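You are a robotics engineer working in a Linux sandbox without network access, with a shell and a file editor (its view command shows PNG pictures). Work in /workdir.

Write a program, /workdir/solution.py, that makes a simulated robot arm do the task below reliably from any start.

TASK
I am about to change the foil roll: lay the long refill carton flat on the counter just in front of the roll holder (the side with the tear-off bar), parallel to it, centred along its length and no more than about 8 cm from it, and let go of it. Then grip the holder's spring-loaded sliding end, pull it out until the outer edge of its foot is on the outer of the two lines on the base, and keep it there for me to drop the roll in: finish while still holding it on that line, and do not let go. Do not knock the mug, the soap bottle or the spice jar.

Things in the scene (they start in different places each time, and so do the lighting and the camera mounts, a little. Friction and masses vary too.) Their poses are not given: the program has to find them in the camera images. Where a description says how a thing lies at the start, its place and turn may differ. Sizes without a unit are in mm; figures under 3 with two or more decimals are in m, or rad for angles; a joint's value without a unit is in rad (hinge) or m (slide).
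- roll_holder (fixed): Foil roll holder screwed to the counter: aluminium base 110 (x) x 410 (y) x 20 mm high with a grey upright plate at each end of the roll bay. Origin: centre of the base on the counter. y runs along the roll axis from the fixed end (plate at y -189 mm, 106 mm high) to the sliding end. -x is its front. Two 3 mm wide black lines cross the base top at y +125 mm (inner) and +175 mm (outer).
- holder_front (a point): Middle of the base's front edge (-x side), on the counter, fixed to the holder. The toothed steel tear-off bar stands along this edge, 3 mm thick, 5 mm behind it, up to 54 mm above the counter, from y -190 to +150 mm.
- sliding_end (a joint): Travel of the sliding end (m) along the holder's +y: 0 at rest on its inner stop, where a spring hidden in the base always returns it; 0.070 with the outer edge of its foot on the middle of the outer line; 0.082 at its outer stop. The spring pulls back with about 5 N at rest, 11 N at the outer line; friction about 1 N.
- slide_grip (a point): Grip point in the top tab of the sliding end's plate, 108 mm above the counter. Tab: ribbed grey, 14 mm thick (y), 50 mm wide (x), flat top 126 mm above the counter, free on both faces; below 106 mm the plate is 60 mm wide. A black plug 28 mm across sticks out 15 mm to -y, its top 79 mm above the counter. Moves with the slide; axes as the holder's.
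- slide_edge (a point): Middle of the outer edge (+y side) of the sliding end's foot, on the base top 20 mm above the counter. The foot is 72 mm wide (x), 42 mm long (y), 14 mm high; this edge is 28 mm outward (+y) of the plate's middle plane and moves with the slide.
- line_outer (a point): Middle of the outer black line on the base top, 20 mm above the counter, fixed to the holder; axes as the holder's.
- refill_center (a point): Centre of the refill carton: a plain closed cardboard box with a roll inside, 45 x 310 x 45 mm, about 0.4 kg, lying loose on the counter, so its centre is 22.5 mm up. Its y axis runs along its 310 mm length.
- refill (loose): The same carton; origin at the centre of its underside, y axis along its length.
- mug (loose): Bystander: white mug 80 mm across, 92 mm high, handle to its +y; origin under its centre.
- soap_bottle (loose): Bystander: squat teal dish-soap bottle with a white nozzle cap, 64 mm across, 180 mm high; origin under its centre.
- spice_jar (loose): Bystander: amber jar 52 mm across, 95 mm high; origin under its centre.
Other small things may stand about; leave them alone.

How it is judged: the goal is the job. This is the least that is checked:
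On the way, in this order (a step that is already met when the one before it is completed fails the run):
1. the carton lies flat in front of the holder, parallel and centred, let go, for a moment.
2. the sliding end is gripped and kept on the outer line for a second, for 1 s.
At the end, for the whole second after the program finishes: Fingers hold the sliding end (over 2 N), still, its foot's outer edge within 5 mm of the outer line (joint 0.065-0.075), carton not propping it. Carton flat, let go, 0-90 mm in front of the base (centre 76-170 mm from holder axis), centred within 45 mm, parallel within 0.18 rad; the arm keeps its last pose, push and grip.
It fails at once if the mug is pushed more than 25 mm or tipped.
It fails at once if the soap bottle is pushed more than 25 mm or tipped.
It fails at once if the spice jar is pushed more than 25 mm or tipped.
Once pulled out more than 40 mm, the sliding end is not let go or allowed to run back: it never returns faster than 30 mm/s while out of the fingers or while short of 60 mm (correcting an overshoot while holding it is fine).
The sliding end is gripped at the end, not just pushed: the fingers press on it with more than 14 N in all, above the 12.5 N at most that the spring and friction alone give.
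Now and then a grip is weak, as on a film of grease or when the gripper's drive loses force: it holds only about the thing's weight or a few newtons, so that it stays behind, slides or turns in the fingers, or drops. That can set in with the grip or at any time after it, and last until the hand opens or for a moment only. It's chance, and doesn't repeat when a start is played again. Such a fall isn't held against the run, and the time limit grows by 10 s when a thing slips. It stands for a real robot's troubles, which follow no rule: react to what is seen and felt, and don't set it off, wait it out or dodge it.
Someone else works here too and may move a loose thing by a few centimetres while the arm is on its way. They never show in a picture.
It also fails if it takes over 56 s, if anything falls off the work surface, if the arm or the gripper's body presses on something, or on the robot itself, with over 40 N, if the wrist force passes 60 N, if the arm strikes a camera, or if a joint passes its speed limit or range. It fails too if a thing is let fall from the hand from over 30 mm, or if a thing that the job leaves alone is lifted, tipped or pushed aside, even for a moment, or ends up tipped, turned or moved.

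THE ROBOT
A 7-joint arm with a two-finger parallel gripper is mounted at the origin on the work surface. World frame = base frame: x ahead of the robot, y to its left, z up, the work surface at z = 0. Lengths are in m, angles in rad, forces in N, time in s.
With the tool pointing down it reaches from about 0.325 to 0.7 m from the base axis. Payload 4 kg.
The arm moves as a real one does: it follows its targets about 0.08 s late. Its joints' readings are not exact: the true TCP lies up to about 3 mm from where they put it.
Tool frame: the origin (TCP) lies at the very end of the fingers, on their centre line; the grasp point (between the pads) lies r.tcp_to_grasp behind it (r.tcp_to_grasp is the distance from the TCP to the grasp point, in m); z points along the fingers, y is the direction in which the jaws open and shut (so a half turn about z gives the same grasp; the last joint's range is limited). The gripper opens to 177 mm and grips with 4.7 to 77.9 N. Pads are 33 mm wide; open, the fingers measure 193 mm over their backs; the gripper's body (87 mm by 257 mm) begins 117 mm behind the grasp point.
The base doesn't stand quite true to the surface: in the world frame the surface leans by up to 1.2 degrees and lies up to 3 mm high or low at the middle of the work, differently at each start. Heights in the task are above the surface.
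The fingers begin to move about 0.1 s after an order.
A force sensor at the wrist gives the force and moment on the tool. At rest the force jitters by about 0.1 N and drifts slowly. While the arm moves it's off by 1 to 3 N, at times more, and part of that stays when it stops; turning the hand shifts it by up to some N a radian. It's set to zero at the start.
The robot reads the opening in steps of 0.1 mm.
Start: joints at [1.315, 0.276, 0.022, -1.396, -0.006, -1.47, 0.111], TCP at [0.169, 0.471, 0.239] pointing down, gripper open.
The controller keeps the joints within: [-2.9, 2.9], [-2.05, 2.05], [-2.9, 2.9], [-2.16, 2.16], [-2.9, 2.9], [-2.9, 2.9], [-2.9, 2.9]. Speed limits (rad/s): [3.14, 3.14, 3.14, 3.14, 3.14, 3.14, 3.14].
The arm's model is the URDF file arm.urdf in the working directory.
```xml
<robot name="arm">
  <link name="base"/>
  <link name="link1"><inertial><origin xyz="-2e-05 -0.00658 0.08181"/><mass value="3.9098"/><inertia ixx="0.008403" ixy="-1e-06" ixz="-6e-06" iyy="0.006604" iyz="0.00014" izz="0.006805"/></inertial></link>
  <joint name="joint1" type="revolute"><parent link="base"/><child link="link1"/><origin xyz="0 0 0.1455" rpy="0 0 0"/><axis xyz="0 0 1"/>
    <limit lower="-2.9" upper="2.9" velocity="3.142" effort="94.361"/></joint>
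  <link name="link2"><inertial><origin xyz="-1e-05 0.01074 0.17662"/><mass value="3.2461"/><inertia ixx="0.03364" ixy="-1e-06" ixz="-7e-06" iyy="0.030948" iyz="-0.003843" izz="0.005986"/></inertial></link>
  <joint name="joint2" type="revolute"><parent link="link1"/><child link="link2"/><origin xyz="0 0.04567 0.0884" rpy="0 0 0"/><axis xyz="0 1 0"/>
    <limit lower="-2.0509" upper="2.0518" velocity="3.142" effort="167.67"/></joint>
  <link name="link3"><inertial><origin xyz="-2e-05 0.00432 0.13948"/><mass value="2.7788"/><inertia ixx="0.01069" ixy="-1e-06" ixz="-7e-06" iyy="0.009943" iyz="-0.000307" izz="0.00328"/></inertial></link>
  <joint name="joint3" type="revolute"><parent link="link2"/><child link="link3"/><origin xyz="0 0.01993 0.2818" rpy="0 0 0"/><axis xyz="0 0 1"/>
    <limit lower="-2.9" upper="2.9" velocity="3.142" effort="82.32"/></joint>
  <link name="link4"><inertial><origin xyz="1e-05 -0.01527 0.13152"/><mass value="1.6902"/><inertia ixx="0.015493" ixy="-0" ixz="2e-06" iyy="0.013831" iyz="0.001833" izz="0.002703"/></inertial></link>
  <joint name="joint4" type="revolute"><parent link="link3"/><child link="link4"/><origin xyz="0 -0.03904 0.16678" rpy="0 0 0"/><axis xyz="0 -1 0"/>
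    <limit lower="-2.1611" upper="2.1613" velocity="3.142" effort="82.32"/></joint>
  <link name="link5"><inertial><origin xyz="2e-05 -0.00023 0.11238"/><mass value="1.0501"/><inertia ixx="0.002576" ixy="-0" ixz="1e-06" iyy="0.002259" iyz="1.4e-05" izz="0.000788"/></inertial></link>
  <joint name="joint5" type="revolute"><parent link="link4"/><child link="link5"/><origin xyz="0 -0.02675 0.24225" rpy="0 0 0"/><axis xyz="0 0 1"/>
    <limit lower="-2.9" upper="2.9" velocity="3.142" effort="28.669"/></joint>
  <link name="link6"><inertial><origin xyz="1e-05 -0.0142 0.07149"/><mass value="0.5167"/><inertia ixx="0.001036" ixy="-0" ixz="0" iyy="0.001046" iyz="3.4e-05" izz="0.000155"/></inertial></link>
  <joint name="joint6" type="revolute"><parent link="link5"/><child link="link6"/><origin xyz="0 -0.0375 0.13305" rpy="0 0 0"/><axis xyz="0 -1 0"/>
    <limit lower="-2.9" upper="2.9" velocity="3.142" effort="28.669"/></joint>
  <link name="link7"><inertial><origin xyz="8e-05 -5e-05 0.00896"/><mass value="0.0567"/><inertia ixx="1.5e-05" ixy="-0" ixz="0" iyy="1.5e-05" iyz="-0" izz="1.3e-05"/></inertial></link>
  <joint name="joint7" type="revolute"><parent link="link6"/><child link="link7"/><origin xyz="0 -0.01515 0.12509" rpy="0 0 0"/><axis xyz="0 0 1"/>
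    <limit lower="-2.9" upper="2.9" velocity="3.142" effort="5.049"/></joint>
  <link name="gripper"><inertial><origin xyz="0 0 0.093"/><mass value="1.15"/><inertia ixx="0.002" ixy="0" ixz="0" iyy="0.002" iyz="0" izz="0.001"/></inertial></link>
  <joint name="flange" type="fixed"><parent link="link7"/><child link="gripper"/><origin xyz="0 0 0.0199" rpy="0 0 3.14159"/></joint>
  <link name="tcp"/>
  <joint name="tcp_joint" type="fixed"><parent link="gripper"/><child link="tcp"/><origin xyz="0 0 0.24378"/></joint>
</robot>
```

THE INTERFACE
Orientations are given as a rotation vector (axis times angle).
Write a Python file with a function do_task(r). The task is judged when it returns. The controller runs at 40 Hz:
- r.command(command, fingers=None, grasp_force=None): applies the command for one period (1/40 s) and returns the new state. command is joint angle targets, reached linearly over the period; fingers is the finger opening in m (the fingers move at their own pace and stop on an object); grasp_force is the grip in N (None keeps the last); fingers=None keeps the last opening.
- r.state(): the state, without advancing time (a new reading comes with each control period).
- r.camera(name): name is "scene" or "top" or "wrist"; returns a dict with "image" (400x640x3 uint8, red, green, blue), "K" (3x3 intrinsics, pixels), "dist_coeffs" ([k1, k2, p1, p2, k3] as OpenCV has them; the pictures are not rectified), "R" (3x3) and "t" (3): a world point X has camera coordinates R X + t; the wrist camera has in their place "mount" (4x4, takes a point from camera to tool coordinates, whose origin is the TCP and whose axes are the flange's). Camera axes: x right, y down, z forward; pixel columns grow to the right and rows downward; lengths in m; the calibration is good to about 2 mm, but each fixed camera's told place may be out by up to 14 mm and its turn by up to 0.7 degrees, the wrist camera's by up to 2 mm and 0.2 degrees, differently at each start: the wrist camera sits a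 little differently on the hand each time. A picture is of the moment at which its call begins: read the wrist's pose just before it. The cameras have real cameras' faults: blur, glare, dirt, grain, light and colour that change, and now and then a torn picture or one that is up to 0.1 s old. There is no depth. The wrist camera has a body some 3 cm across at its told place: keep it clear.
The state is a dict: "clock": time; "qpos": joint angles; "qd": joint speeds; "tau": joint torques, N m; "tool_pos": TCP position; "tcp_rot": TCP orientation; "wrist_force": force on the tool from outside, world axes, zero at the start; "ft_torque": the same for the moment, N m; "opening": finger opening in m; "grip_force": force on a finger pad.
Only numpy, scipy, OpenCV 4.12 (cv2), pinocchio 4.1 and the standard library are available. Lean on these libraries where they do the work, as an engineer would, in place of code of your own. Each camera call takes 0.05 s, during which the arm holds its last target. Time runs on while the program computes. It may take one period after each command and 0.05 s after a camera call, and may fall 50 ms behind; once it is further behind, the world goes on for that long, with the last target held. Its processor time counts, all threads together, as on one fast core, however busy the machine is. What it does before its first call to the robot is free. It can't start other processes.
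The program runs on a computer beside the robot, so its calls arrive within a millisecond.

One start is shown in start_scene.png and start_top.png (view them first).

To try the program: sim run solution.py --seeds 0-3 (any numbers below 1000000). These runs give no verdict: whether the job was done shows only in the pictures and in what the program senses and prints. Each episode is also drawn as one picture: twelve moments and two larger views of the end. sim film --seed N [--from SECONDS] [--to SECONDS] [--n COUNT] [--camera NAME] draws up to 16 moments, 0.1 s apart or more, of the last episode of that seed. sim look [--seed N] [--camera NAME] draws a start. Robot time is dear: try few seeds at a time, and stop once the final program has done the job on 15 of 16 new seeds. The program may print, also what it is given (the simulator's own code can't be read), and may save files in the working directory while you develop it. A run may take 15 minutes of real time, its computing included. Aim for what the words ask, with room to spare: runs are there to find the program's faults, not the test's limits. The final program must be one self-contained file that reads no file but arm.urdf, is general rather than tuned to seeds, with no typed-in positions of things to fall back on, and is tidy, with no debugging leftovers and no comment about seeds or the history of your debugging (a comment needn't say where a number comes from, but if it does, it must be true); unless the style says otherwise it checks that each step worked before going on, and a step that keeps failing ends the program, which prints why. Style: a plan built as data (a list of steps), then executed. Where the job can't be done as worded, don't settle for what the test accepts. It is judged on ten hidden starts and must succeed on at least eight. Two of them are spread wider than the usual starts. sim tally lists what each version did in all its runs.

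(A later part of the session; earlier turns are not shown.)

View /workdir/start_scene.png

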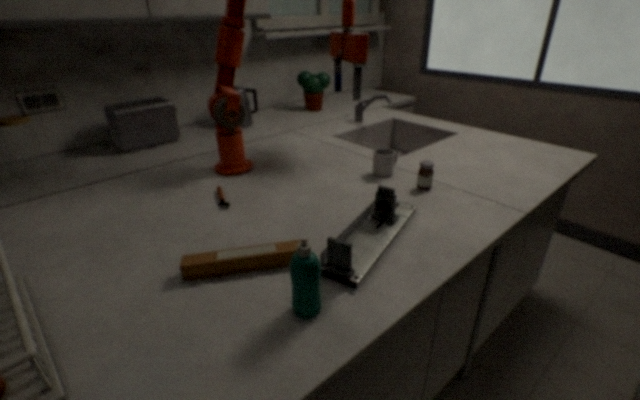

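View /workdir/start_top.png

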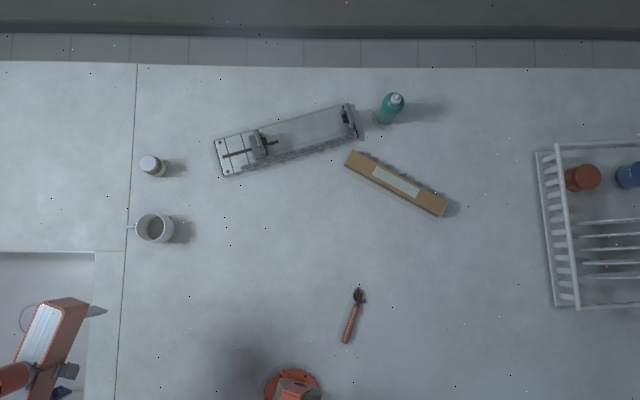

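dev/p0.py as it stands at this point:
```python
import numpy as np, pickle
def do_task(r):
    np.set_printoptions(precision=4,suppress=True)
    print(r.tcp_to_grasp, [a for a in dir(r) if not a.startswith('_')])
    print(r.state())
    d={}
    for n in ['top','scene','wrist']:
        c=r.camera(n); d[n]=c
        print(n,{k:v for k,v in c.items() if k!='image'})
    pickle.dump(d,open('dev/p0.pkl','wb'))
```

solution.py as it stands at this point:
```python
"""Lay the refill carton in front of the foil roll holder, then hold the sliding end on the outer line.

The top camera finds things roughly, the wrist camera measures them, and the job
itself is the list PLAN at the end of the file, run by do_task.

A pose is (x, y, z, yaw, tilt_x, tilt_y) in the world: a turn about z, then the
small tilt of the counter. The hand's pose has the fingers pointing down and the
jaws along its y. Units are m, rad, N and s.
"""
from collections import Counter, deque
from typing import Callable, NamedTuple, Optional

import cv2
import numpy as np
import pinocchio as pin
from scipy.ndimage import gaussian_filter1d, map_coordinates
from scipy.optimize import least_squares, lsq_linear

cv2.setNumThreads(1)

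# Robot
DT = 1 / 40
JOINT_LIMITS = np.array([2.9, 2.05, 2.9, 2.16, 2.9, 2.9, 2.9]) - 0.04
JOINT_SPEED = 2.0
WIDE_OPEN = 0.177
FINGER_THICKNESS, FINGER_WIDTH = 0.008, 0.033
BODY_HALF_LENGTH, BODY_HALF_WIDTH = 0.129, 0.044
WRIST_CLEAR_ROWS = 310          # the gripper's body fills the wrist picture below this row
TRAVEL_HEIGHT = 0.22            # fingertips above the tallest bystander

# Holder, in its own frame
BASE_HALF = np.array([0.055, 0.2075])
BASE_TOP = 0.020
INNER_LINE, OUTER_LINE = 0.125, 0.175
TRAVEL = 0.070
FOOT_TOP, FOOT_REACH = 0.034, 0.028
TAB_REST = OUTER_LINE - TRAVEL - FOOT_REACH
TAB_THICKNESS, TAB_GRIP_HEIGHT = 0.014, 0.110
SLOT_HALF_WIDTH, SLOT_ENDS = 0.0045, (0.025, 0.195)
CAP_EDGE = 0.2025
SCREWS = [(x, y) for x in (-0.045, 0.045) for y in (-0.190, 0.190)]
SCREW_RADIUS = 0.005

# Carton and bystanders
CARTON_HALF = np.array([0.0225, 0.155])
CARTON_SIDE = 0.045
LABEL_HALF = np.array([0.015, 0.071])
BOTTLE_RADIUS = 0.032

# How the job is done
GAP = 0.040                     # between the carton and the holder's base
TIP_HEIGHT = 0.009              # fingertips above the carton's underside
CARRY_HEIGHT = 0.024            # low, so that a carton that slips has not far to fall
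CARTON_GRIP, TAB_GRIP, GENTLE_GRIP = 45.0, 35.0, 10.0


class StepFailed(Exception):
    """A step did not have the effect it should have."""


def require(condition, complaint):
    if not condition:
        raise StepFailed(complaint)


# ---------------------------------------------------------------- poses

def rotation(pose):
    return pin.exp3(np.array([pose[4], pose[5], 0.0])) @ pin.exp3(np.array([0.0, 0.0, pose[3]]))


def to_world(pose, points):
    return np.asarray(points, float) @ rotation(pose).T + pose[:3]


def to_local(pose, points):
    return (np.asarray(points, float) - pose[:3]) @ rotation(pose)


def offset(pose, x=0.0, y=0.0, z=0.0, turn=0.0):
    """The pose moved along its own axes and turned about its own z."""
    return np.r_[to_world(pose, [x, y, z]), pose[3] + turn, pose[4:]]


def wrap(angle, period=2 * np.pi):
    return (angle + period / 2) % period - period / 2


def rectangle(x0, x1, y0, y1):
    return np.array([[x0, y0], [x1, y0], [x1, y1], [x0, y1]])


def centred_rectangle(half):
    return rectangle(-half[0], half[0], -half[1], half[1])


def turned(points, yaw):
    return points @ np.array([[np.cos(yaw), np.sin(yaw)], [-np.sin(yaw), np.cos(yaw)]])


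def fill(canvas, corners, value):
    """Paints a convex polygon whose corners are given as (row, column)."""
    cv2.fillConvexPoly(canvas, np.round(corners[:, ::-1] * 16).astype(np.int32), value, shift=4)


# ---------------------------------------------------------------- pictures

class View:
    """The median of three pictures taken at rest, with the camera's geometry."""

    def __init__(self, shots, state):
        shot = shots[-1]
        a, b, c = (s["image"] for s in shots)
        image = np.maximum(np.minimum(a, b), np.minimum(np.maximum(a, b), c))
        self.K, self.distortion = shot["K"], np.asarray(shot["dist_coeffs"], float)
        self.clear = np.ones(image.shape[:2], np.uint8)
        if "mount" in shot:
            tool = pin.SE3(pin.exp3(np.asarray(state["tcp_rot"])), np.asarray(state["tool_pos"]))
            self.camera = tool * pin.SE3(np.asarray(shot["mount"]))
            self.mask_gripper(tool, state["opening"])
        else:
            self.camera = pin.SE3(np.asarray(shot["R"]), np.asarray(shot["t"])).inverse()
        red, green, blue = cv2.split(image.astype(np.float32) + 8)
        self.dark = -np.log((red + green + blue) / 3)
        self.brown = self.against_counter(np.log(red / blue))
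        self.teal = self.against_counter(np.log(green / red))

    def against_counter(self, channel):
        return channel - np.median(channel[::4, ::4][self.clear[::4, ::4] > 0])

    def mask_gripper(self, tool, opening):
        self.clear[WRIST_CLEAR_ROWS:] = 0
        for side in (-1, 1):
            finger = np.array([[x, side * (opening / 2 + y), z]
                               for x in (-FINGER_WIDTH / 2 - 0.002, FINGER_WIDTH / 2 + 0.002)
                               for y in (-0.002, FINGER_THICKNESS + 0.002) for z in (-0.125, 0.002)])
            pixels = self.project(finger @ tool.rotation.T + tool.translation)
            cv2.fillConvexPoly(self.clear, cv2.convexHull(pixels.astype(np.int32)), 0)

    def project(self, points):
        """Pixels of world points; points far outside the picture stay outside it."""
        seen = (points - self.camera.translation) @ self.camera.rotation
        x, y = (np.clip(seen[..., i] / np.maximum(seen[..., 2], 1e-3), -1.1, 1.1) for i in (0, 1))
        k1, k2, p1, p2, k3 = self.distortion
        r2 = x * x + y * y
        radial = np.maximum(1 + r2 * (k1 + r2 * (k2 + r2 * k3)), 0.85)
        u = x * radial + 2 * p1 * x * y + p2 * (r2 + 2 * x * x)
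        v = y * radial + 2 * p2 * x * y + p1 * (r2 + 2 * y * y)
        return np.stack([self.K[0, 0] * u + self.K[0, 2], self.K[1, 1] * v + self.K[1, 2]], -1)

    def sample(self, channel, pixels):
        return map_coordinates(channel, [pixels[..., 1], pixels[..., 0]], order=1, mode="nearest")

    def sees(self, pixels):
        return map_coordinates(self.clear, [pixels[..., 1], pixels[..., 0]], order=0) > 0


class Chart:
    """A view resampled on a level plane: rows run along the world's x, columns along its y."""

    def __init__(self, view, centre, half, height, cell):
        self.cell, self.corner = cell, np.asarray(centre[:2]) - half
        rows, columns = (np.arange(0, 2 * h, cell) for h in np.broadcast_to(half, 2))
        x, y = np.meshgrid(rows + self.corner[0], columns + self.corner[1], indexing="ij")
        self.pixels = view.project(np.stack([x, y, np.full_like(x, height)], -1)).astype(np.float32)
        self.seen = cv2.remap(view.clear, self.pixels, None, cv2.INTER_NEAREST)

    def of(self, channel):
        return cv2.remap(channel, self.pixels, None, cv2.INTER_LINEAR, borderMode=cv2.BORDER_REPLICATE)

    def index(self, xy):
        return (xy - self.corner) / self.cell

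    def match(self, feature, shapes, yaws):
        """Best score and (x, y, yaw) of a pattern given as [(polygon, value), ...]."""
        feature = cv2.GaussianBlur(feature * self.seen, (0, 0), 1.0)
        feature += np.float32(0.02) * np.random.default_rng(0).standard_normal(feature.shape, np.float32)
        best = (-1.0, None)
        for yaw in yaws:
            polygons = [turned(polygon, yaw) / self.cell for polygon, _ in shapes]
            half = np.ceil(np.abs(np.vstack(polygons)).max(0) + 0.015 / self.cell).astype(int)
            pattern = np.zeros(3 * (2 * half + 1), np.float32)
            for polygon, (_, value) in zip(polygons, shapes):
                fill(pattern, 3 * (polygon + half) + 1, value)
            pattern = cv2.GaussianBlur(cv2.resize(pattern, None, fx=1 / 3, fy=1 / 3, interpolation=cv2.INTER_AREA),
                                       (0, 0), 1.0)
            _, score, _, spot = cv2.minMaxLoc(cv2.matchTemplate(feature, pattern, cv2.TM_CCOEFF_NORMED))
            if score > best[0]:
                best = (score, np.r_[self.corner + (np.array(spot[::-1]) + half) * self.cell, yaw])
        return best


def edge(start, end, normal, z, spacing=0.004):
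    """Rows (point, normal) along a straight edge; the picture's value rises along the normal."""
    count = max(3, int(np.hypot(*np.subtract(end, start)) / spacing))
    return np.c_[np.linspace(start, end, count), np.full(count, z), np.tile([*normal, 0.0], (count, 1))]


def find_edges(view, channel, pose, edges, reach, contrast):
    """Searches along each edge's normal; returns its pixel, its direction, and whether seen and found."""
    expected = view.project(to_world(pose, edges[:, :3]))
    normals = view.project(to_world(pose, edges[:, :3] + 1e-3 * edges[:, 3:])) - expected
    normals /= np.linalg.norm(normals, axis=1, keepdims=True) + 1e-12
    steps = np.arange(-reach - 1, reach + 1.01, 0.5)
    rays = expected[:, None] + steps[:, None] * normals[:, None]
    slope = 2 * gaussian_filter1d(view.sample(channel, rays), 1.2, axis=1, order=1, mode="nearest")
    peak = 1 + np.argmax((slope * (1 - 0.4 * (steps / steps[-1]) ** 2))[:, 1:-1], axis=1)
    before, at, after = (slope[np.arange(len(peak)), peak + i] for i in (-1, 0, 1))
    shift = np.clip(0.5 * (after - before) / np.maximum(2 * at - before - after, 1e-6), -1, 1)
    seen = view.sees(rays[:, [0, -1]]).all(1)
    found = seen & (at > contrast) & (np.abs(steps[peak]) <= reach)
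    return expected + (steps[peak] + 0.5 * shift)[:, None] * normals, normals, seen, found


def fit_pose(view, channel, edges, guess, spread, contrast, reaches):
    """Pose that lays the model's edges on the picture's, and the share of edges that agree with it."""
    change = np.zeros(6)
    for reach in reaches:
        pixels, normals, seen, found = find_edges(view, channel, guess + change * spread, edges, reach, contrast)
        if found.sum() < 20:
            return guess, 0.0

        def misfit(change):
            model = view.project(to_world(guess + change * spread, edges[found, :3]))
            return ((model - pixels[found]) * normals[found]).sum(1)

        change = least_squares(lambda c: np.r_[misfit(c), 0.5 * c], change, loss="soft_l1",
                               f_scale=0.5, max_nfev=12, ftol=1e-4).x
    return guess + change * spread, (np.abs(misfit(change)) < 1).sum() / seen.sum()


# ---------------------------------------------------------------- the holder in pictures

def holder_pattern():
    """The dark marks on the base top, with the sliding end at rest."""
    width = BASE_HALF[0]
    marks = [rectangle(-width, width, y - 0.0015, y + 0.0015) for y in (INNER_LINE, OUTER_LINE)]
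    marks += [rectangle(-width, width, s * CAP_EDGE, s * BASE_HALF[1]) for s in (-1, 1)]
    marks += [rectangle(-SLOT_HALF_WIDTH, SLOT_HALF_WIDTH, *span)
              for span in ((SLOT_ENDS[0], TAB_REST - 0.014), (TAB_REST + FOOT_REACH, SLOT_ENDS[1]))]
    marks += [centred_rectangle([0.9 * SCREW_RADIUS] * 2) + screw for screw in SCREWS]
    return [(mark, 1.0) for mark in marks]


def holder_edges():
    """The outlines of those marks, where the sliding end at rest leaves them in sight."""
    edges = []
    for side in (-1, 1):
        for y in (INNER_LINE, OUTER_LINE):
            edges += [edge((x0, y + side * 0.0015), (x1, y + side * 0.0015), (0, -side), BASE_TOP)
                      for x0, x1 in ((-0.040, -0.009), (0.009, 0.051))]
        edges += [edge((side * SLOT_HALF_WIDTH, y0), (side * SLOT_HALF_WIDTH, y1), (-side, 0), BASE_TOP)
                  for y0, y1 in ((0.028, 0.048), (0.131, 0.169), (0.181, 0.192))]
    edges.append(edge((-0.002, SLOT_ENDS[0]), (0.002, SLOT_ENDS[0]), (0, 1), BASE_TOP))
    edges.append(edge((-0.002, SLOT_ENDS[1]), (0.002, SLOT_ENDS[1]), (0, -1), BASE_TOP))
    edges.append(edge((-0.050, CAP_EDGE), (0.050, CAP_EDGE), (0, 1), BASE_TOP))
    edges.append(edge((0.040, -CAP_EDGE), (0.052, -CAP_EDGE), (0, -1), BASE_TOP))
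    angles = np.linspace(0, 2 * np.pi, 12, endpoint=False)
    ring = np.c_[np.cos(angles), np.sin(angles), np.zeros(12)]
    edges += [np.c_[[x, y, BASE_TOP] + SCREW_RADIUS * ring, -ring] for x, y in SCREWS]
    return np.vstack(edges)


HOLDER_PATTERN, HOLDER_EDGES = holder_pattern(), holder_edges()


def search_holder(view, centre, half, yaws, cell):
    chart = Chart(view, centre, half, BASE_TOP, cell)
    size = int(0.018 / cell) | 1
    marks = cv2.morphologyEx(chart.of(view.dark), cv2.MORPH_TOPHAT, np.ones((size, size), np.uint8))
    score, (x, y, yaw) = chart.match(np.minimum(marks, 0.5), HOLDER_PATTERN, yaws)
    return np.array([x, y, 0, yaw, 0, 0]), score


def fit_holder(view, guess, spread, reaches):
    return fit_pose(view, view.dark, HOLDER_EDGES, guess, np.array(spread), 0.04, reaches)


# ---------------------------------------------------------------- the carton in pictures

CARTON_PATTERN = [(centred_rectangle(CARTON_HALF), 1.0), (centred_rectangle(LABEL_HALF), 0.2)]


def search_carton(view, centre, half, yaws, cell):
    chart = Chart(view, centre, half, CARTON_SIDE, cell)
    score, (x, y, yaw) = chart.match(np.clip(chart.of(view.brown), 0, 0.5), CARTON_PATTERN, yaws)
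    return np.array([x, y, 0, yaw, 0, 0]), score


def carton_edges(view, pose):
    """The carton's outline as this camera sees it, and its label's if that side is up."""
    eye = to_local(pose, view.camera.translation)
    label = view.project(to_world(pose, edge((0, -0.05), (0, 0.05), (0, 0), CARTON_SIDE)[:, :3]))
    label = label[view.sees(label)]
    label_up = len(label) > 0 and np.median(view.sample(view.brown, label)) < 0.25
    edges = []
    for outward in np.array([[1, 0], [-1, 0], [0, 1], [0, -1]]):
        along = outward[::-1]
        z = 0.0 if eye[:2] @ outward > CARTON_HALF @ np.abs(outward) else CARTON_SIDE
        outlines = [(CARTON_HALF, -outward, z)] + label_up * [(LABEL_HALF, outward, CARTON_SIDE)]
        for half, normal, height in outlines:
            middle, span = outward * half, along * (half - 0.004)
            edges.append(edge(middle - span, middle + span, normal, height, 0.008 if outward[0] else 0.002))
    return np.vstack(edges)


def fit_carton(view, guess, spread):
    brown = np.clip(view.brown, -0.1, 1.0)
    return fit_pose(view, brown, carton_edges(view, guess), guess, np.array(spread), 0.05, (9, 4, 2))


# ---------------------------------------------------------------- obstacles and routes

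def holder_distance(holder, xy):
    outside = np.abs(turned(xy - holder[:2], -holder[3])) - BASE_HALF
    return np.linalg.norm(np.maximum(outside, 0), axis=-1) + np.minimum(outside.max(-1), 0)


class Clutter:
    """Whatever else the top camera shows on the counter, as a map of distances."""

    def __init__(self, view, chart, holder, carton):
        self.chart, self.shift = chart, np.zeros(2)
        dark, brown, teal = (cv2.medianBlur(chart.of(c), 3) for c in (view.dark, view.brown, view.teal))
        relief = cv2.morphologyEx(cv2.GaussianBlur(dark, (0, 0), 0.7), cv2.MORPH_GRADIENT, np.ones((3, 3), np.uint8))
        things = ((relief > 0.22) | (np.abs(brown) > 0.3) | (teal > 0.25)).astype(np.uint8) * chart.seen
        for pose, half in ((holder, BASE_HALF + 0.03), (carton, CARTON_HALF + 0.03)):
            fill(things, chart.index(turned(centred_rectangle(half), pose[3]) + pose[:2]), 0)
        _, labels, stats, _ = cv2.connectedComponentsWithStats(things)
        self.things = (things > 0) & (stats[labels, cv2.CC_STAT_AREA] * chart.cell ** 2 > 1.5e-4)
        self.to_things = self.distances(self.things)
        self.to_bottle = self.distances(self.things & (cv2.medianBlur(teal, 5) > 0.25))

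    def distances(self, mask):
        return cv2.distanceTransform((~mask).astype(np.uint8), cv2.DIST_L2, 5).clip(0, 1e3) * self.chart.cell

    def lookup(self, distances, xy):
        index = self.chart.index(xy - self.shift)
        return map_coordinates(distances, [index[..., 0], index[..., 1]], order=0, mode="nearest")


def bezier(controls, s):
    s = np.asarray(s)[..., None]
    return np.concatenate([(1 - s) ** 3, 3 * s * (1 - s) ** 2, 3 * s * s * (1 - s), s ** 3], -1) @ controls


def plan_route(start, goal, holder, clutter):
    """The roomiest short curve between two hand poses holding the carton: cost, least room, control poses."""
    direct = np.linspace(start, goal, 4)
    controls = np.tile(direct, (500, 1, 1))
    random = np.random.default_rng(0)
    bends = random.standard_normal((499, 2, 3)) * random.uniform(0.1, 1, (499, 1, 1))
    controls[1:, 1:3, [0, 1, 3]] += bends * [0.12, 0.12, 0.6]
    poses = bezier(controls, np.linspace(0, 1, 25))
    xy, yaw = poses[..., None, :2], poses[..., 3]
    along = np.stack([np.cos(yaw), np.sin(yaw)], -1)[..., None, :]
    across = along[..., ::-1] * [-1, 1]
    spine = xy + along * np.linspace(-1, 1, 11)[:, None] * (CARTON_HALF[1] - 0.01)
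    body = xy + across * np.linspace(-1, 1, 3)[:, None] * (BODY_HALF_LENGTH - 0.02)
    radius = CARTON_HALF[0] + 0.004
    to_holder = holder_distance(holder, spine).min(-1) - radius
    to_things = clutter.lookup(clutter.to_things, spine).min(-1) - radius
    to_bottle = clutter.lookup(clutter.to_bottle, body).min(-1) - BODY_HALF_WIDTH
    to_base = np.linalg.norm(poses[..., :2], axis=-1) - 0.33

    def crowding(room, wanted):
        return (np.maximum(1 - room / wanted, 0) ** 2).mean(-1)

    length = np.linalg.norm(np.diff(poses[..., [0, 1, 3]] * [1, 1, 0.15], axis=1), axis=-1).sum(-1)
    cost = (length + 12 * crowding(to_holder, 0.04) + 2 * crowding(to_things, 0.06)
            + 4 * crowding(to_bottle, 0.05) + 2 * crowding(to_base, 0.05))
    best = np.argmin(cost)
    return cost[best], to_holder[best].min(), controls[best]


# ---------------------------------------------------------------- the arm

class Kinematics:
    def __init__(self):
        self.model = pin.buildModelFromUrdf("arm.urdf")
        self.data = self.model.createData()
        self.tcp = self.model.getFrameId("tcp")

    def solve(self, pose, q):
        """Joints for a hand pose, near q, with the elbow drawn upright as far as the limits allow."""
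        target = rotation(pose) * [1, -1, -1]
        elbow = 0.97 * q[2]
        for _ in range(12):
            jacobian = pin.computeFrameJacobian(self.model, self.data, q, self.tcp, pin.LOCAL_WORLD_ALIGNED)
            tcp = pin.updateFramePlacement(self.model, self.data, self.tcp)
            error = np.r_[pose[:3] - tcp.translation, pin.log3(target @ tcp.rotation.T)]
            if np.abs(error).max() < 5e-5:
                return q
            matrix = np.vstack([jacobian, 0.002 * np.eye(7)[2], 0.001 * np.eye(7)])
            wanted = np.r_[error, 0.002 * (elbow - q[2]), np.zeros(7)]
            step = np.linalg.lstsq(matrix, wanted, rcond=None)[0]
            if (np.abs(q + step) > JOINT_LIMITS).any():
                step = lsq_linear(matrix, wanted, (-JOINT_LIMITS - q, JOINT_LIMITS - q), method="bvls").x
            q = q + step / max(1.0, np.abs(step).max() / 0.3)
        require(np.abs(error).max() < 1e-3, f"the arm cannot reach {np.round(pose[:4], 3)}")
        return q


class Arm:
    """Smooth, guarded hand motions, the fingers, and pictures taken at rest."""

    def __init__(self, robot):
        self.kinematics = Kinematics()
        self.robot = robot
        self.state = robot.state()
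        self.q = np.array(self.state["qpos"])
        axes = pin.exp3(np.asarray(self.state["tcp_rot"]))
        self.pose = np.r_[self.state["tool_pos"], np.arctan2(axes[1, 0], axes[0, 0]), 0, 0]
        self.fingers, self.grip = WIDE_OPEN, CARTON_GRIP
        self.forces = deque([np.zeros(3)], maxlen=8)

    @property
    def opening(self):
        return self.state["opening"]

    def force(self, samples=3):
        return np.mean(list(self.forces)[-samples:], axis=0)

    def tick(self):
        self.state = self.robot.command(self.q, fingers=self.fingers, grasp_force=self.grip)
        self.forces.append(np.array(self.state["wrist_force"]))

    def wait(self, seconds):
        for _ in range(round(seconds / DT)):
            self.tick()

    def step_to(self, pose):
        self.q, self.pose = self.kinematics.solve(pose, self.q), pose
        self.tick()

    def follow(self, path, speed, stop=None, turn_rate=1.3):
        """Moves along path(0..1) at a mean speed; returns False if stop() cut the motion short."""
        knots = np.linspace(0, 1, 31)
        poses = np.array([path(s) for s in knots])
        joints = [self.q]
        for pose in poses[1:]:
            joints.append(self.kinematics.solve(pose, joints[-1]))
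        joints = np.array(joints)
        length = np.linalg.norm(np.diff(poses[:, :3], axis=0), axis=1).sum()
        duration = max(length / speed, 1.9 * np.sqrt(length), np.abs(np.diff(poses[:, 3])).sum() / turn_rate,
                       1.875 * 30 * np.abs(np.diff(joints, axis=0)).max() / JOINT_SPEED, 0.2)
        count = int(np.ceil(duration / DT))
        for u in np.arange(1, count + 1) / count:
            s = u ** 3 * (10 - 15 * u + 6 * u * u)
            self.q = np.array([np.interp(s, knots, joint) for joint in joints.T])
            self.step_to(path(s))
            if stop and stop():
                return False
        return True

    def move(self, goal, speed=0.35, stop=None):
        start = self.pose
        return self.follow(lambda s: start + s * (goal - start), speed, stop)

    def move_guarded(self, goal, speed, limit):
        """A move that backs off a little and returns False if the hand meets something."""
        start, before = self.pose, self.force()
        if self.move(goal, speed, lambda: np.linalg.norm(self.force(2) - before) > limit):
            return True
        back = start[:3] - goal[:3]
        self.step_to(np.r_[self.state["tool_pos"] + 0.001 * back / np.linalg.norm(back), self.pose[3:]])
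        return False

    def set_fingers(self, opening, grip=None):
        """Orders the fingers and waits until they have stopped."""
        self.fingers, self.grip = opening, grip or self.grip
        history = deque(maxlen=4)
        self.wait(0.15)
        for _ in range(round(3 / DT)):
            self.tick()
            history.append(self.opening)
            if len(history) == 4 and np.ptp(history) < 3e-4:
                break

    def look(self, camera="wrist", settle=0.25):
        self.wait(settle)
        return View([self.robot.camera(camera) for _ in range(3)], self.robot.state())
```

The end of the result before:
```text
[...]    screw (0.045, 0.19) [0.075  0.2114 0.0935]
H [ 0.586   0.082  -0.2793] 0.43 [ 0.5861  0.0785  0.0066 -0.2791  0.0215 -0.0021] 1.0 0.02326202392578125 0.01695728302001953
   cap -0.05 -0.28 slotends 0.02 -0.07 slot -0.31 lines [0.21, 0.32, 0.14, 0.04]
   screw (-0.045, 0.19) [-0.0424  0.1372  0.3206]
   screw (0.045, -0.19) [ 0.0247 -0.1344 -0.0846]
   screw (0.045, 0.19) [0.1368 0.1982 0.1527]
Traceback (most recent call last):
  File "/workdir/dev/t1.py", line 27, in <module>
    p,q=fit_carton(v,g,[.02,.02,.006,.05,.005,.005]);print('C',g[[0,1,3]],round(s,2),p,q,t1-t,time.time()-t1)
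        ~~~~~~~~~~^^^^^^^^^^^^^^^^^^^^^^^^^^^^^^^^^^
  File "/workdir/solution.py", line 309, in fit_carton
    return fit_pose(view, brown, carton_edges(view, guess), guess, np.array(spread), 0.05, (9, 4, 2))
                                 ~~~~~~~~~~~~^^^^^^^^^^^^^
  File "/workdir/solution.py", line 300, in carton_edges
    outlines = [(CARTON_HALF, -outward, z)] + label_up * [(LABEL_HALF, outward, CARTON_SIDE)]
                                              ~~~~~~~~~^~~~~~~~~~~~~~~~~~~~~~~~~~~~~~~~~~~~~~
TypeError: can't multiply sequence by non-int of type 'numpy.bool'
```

```bash
cd /workdir; python3 - <<'E'
s=open('solution.py').read()
s=s.replace("""        outlines = [(CARTON_HALF, -outward, z)] + label_up * [(LABEL_HALF, outward, CARTON_SIDE)]
""","""        outlines = [(CARTON_HALF, -outward, z)]
        if label_up:
            outlines.append((LABEL_HALF, outward, CARTON_SIDE))
""")
open('solution.py','w').write(s)
E
python3 dev/t1.py | tail -n +16
cat > dev/t2.py <<'E'
import sys;sys.path.insert(0,'.')
import pickle,glob,time
from solution import *
np.set_printoptions(precision=3,suppress=True,linewidth=150)
cal=pickle.load(open('dev/p0.pkl','rb'))['top']
ims=[]
for i in list(range(1,13))+list(range(14,62)):
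    im=cv2.imread(f'pics/look_{i}.png');c=dict(cal,image=im[...,::-1].copy())
    v=View([c]*3,None)
    h,s=search_holder(v,(.55,0),np.array([.38,.6]),np.radians(np.arange(-90,90,3)),.003)
    k,s2=search_carton(v,(.5,0),np.array([.42,.72]),np.radians(np.arange(-90,90,4)),.005)
    ch=Chart(v,(.5,0),np.array([.42,.6]),.02,.004);cl=Clutter(v,ch,h,k)
    goal=offset(h,-.1175,0,0,np.pi/2);res=[]
    t=time.time()
    for n in (-1,0,1,2):
        st=offset(k,turn=np.pi/2);st[3]=goal[3]+wrap(st[3]-goal[3],np.pi)+n*np.pi
        if abs(st[3]-goal[3])<2.4: res.append(plan_route(st,goal,h,cl))
    cost,room,ctl=min(res,key=lambda x:x[0])
    print(i,h[[0,1,3]],round(s,2),k[[0,1,3]],round(s2,2),round(cost,2),round(room,3),round(time.time()-t,2))
    o=ch.of(im).copy();o[cl.things]=(0,0,255);o[cl.to_bottle==0]=(255,0,0)
    def poly(p,half,col): cv2.polylines(o,[ch.index(turned(centred_rectangle(half),p[3])+p[:2])[:,::-1].round().astype(np.int32)],True,col)
    poly(h,BASE_HALF,(0,255,0));poly(k,CARTON_HALF,(0,255,0))
    for p in bezier(ctl,np.linspace(0,1,8))[1:]:poly(p,CARTON_HALF[::-1],(255,120,0))
    ims.append(o[::-1,::-1])
cv2.imwrite('m.png',np.vstack([np.hstack(ims[i*6:i*6+6]) for i in range(10)]))
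E
python3 dev/t2.py
```

View /workdir/m.png

```text
   screw (-0.045, 0.19) [-0.0424  0.1372  0.3206]
   screw (0.045, -0.19) [ 0.0247 -0.1344 -0.0846]
   screw (0.045, 0.19) [0.1368 0.1982 0.1527]
C [ 0.486  -0.226  -1.3439] 0.89 [ 0.4847 -0.2198 -0.0002 -1.3289  0.05    0.0005] 0.9285714285714286 0.011605978012084961 0.016425371170043945
    [(0.0225, 0.02), (-0.0225, 0.27), (0.015, 0.08), (-0.015, 0.52), (0.155, -0.01), (-0.155, 0.02), (0.071, 0.0), (-0.071, 0.05)]
C [ 0.486  -0.226  -1.3439] 0.73 [ 0.4836 -0.2191  0.001  -1.3307  0.0939  0.0066] 0.9530201342281879 0.011679649353027344 0.015855073928833008
    [(0.0225, 0.11), (-0.0225, 0.73), (0.015, -0.18), (-0.015, 0.27), (0.155, -0.02), (-0.155, -0.16), (0.071, -0.01), (-0.071, -0.12)]
[0.707  0.093  0.     0.1571 0.     0.    ] 0.6387373208999634 0.09878730773925781
[ 0.62   -0.25    0.     -1.1519  0.      0.    ] 0.9286463856697083 0.033606767654418945
H [0.693  0.093  0.1745] 0.64 [0.6928 0.0928 0.0002 0.179  0.0042 0.0159] 0.967391304347826 0.027509689331054688 0.012788057327270508
   cap 0.26 -0.25 slotends 0.36 0.22 slot -0.39 lines [0.15, 0.08, -0.07, 0.34]
   screw (-0.045, -0.19) [ 0.9774 -0.1456  0.7245]
   screw (-0.045, 0.19) [ 0.0538 -0.0755  0.2657]
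   screw (0.045, -0.19) [ 0.0795 -0.1235 -0.1316]
   screw (0.045, 0.19) [-0.0072 -0.1524  0.069 ]
H [0.691  0.093  0.1745] 0.58 [ 0.6915  0.0917  0.0042  0.1769 -0.0053  0.0065] 0.9585798816568047 0.0295865535736084 0.014490127563476562
   cap 0.18 None slotends 0.43 0.16 slot -0.34 lines [0.02, 0.03, -0.02, 0.25]
   screw (-0.045, -0.19) [-0.3902  0.0838 -0.6024]
   screw (-0.045, 0.19) [0.1249 0.0363 0.2237]
   screw (0.045, 0.19) [-0.1349  0.0271  0.2379]
H [0.693  0.091  0.1745] 0.6 [0.6925 0.0913 0.0007 0.1777 0.0017 0.0102] 0.9822485207100592 0.026739120483398438 0.014993429183959961
   cap 0.06 None slotends 0.29 -0.0 slot -0.44 lines [0.11, 0.16, -0.04, 0.08]
   screw (-0.045, -0.19) [ 0.6726 -0.042   0.5887]
   screw (-0.045, 0.19) [0.1195 0.0703 0.0582]
   screw (0.045, 0.19) [ 0.0496 -0.0404  0.0463]
C [ 0.61   -0.254  -1.1345] 0.96 [ 0.6129 -0.2546 -0.0037 -1.1317 -0.0296 -0.0188] 0.9695121951219512 0.015282154083251953 0.019660472869873047
    [(0.0225, -0.1), (-0.0225, -0.09), (0.015, 0.53), (-0.015, 0.49), (0.155, 0.12), (-0.155, 0.19), (0.071, 0.22), (-0.071, 0.31)]
C [ 0.607  -0.257  -1.1345] 0.89 [ 0.6124 -0.2545 -0.002  -1.1353  0.0042 -0.0102] 0.8848920863309353 0.015237808227539062 0.014887094497680664
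    [(0.0225, -0.83), (-0.0225, -0.39), (0.015, 0.07), (-0.015, 1.05), (0.155, None), (-0.155, 0.31), (0.071, -0.19), (-0.071, 0.17)]
1 [ 0.596  0.078 -0.314] 0.63 [ 0.49  -0.225 -1.361] 0.94 0.55 0.036 0.05
2 [0.701 0.048 0.262] 0.63 [ 0.475 -0.435 -0.593] 0.93 0.49 0.036 0.05
3 [ 0.512  0.069 -0.262] 0.7 [ 0.45  -0.25   1.222] 0.94 0.97 0.036 0.05
4 [0.623 0.039 0.   ] 0.69 [ 0.45  -0.34  -1.501] 0.91 0.66 0.036 0.05
5 [ 0.59  -0.087 -0.262] 0.63 [ 0.48  -0.4    1.152] 0.93 0.49 0.036 0.05
6 [ 0.512  0.084 -0.157] 0.74 [ 0.385 -0.29   0.593] 0.95 0.78 0.032 0.05
7 [ 0.641  0.051 -0.105] 0.7 [ 0.58  -0.355 -0.942] 0.94 0.6 0.036 0.05
8 [ 0.644  0.078 -0.209] 0.74 [ 0.45  -0.27  -0.384] 0.94 0.56 0.022 0.03
9 [0.614 0.051 0.105] 0.74 [ 0.435 -0.395  0.733] 0.95 0.46 0.036 0.02
10 [0.689 0.081 0.157] 0.57 [ 0.61  -0.26  -1.152] 0.92 0.52 0.036 0.04
11 [ 0.617  0.009 -0.262] 0.71 [ 0.45  -0.44  -0.803] 0.95 0.55 0.036 0.03
12 [ 0.644 -0.114 -0.314] 0.66 [ 0.47  -0.425  0.105] 0.94 0.37 0.036 0.02
14 [ 0.62   0.12  -0.209] 0.75 [ 0.57  -0.36   0.733] 0.95 0.8 0.036 0.05
15 [ 0.566  0.045 -0.157] 0.7 [ 0.505 -0.235 -1.361] 0.92 1.25 0.019 0.05
16 [ 0.56  -0.129  0.209] 0.69 [ 0.4   -0.445  0.663] 0.94 0.61 0.036 0.02
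17 [ 0.644 -0.048 -0.314] 0.68 [ 0.56  -0.36   0.803] 0.93 0.46 0.036 0.05
18 [ 0.566  0.009 -0.105] 0.71 [ 0.405 -0.465  0.244] 0.96 0.66 0.036 0.03
19 [ 0.602  0.021 -0.105] 0.71 [ 0.53  -0.435 -0.175] 0.95 0.56 0.036 0.03
20 [ 0.635  0.015 -0.314] 0.63 [ 0.455 -0.41  -1.361] 0.9 0.72 0.035 0.05
21 [ 0.596 -0.039 -0.262] 0.71 [ 0.525 -0.34   1.431] 0.91 0.69 0.029 0.05
22 [0.62  0.048 0.   ] 0.76 [ 0.535 -0.37  -1.361] 0.93 0.55 0.036 0.05
23 [ 0.533  0.078 -0.262] 0.68 [ 0.485 -0.265 -1.012] 0.94 1.81 0.025 0.05
24 [ 0.677 -0.003  0.105] 0.69 [ 0.465 -0.275 -1.082] 0.74 0.45 0.023 0.04
25 [ 0.653 -0.033 -0.262] 0.63 [ 0.58  -0.41  -0.942] 0.88 4.76 -0.027 0.03
26 [ 0.68  -0.018 -0.052] 0.77 [ 0.375 -0.34  -0.384] 0.96 0.39 0.036 0.03
27 [ 0.641 -0.027 -0.052] 0.71 [ 0.49  -0.375 -0.803] 0.95 1.21 0.015 0.04
28 [ 0.629 -0.108  0.105] 0.68 [ 0.435 -0.33  -0.244] 0.94 0.23 0.036 0.02
29 [ 0.713 -0.117 -0.157] 0.6 [ 0.56  -0.46   0.593] 0.93 0.39 0.036 0.05
30 [ 0.566  0.132 -0.314] 0.55 [ 0.325 -0.345 -1.431] 0.92 1.61 0.03 0.05
31 [ 0.638  0.033 -0.157] 0.75 [ 0.515 -0.33  -0.663] 0.95 1.62 0.009 0.02
32 [ 0.536 -0.021  0.052] 0.75 [ 0.415 -0.26   1.012] 0.95 0.31 0.036 0.06
33 [ 0.662  0.048 -0.052] 0.71 [ 0.525 -0.28  -1.082] 0.94 0.6 0.026 0.04
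34 [ 0.548 -0.027 -0.105] 0.73 [ 0.445 -0.45  -0.663] 0.93 0.98 0.03 0.02
35 [ 0.563  0.    -0.209] 0.66 [ 0.44  -0.47   0.244] 0.97 0.55 0.036 0.02
36 [0.644 0.051 0.052] 0.65 [ 0.425 -0.3   -1.222] 0.94 0.43 0.036 0.05
37 [ 0.689 -0.087  0.262] 0.7 [ 0.525 -0.485 -1.431] 0.89 0.44 0.036 0.05
38 [ 0.494 -0.096 -0.105] 0.72 [ 0.45  -0.38   1.292] 0.92 1.07 0.036 0.04
39 [0.569 0.063 0.105] 0.72 [ 0.345 -0.33  -1.082] 0.93 0.44 0.036 0.05
40 [ 0.662 -0.093  0.052] 0.72 [ 0.45  -0.41  -1.361] 0.93 0.68 0.03 0.05
41 [ 0.701 -0.093 -0.105] 0.72 [ 0.56  -0.275  0.175] 0.84 0.23 0.034 0.03
42 [ 0.554  0.027 -0.262] 0.64 [ 0.47  -0.385  0.593] 0.94 0.6 0.032 0.05
43 [ 0.611 -0.012  0.209] 0.67 [ 0.495 -0.345  0.942] 0.95 0.34 0.036 0.02
44 [0.698 0.111 0.052] 0.67 [ 0.515 -0.4    1.501] 0.93 0.74 0.036 0.05
45 [ 0.623 -0.171  0.157] 0.72 [ 0.4   -0.445  0.035] 0.97 0.28 0.036 0.02
46 [0.608 0.027 0.314] 0.66 [ 0.405 -0.245  0.244] 0.95 0.26 0.036 0.02
47 [ 0.674 -0.096  0.157] 0.66 [ 0.54  -0.4    0.873] 0.96 0.31 0.036 0.02
48 [0.689 0.033 0.052] 0.68 [ 0.585 -0.42  -1.361] 0.91 0.53 0.036 0.05
49 [ 0.65  -0.054 -0.209] 0.64 [ 0.445 -0.515 -0.733] 0.93 0.53 0.036 0.03
50 [ 0.71  -0.117  0.105] 0.72 [ 0.475 -0.32   0.942] 0.93 0.26 0.036 0.05
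51 [0.629 0.072 0.105] 0.69 [ 0.585 -0.415  1.222] 0.94 0.52 0.036 0.05
52 [ 0.692 -0.051  0.262] 0.66 [ 0.42  -0.3    1.501] 0.94 0.33 0.036 0.05
53 [ 0.62  -0.066 -0.209] 0.61 [ 0.46  -0.495 -0.524] 0.91 0.52 0.036 0.02
54 [ 0.623 -0.042 -0.314] 0.66 [ 0.41  -0.27  -0.244] 0.95 0.29 0.036 0.02
55 [0.695 0.003 0.262] 0.72 [ 0.54  -0.35   1.152] 0.92 0.36 0.036 0.05
56 [ 0.698 -0.06   0.052] 0.68 [ 0.41  -0.355  1.082] 0.93 0.37 0.036 0.05
57 [ 0.599  0.099 -0.209] 0.69 [ 0.515 -0.34  -0.105] 0.94 0.53 0.036 0.02
58 [0.686 0.021 0.157] 0.67 [ 0.535 -0.345  1.082] 0.94 0.38 0.036 0.05
59 [ 0.575 -0.114 -0.105] 0.7 [ 0.525 -0.49   1.082] 0.94 0.51 0.036 0.05
60 [ 0.479 -0.039 -0.209] 0.72 [ 0.385 -0.455  0.384] 0.96 1.94 0.026 0.02
61 [ 0.539  0.141 -0.105] 0.7 [ 0.405 -0.45  -0.454] 0.94 0.71 0.036 0.02
```

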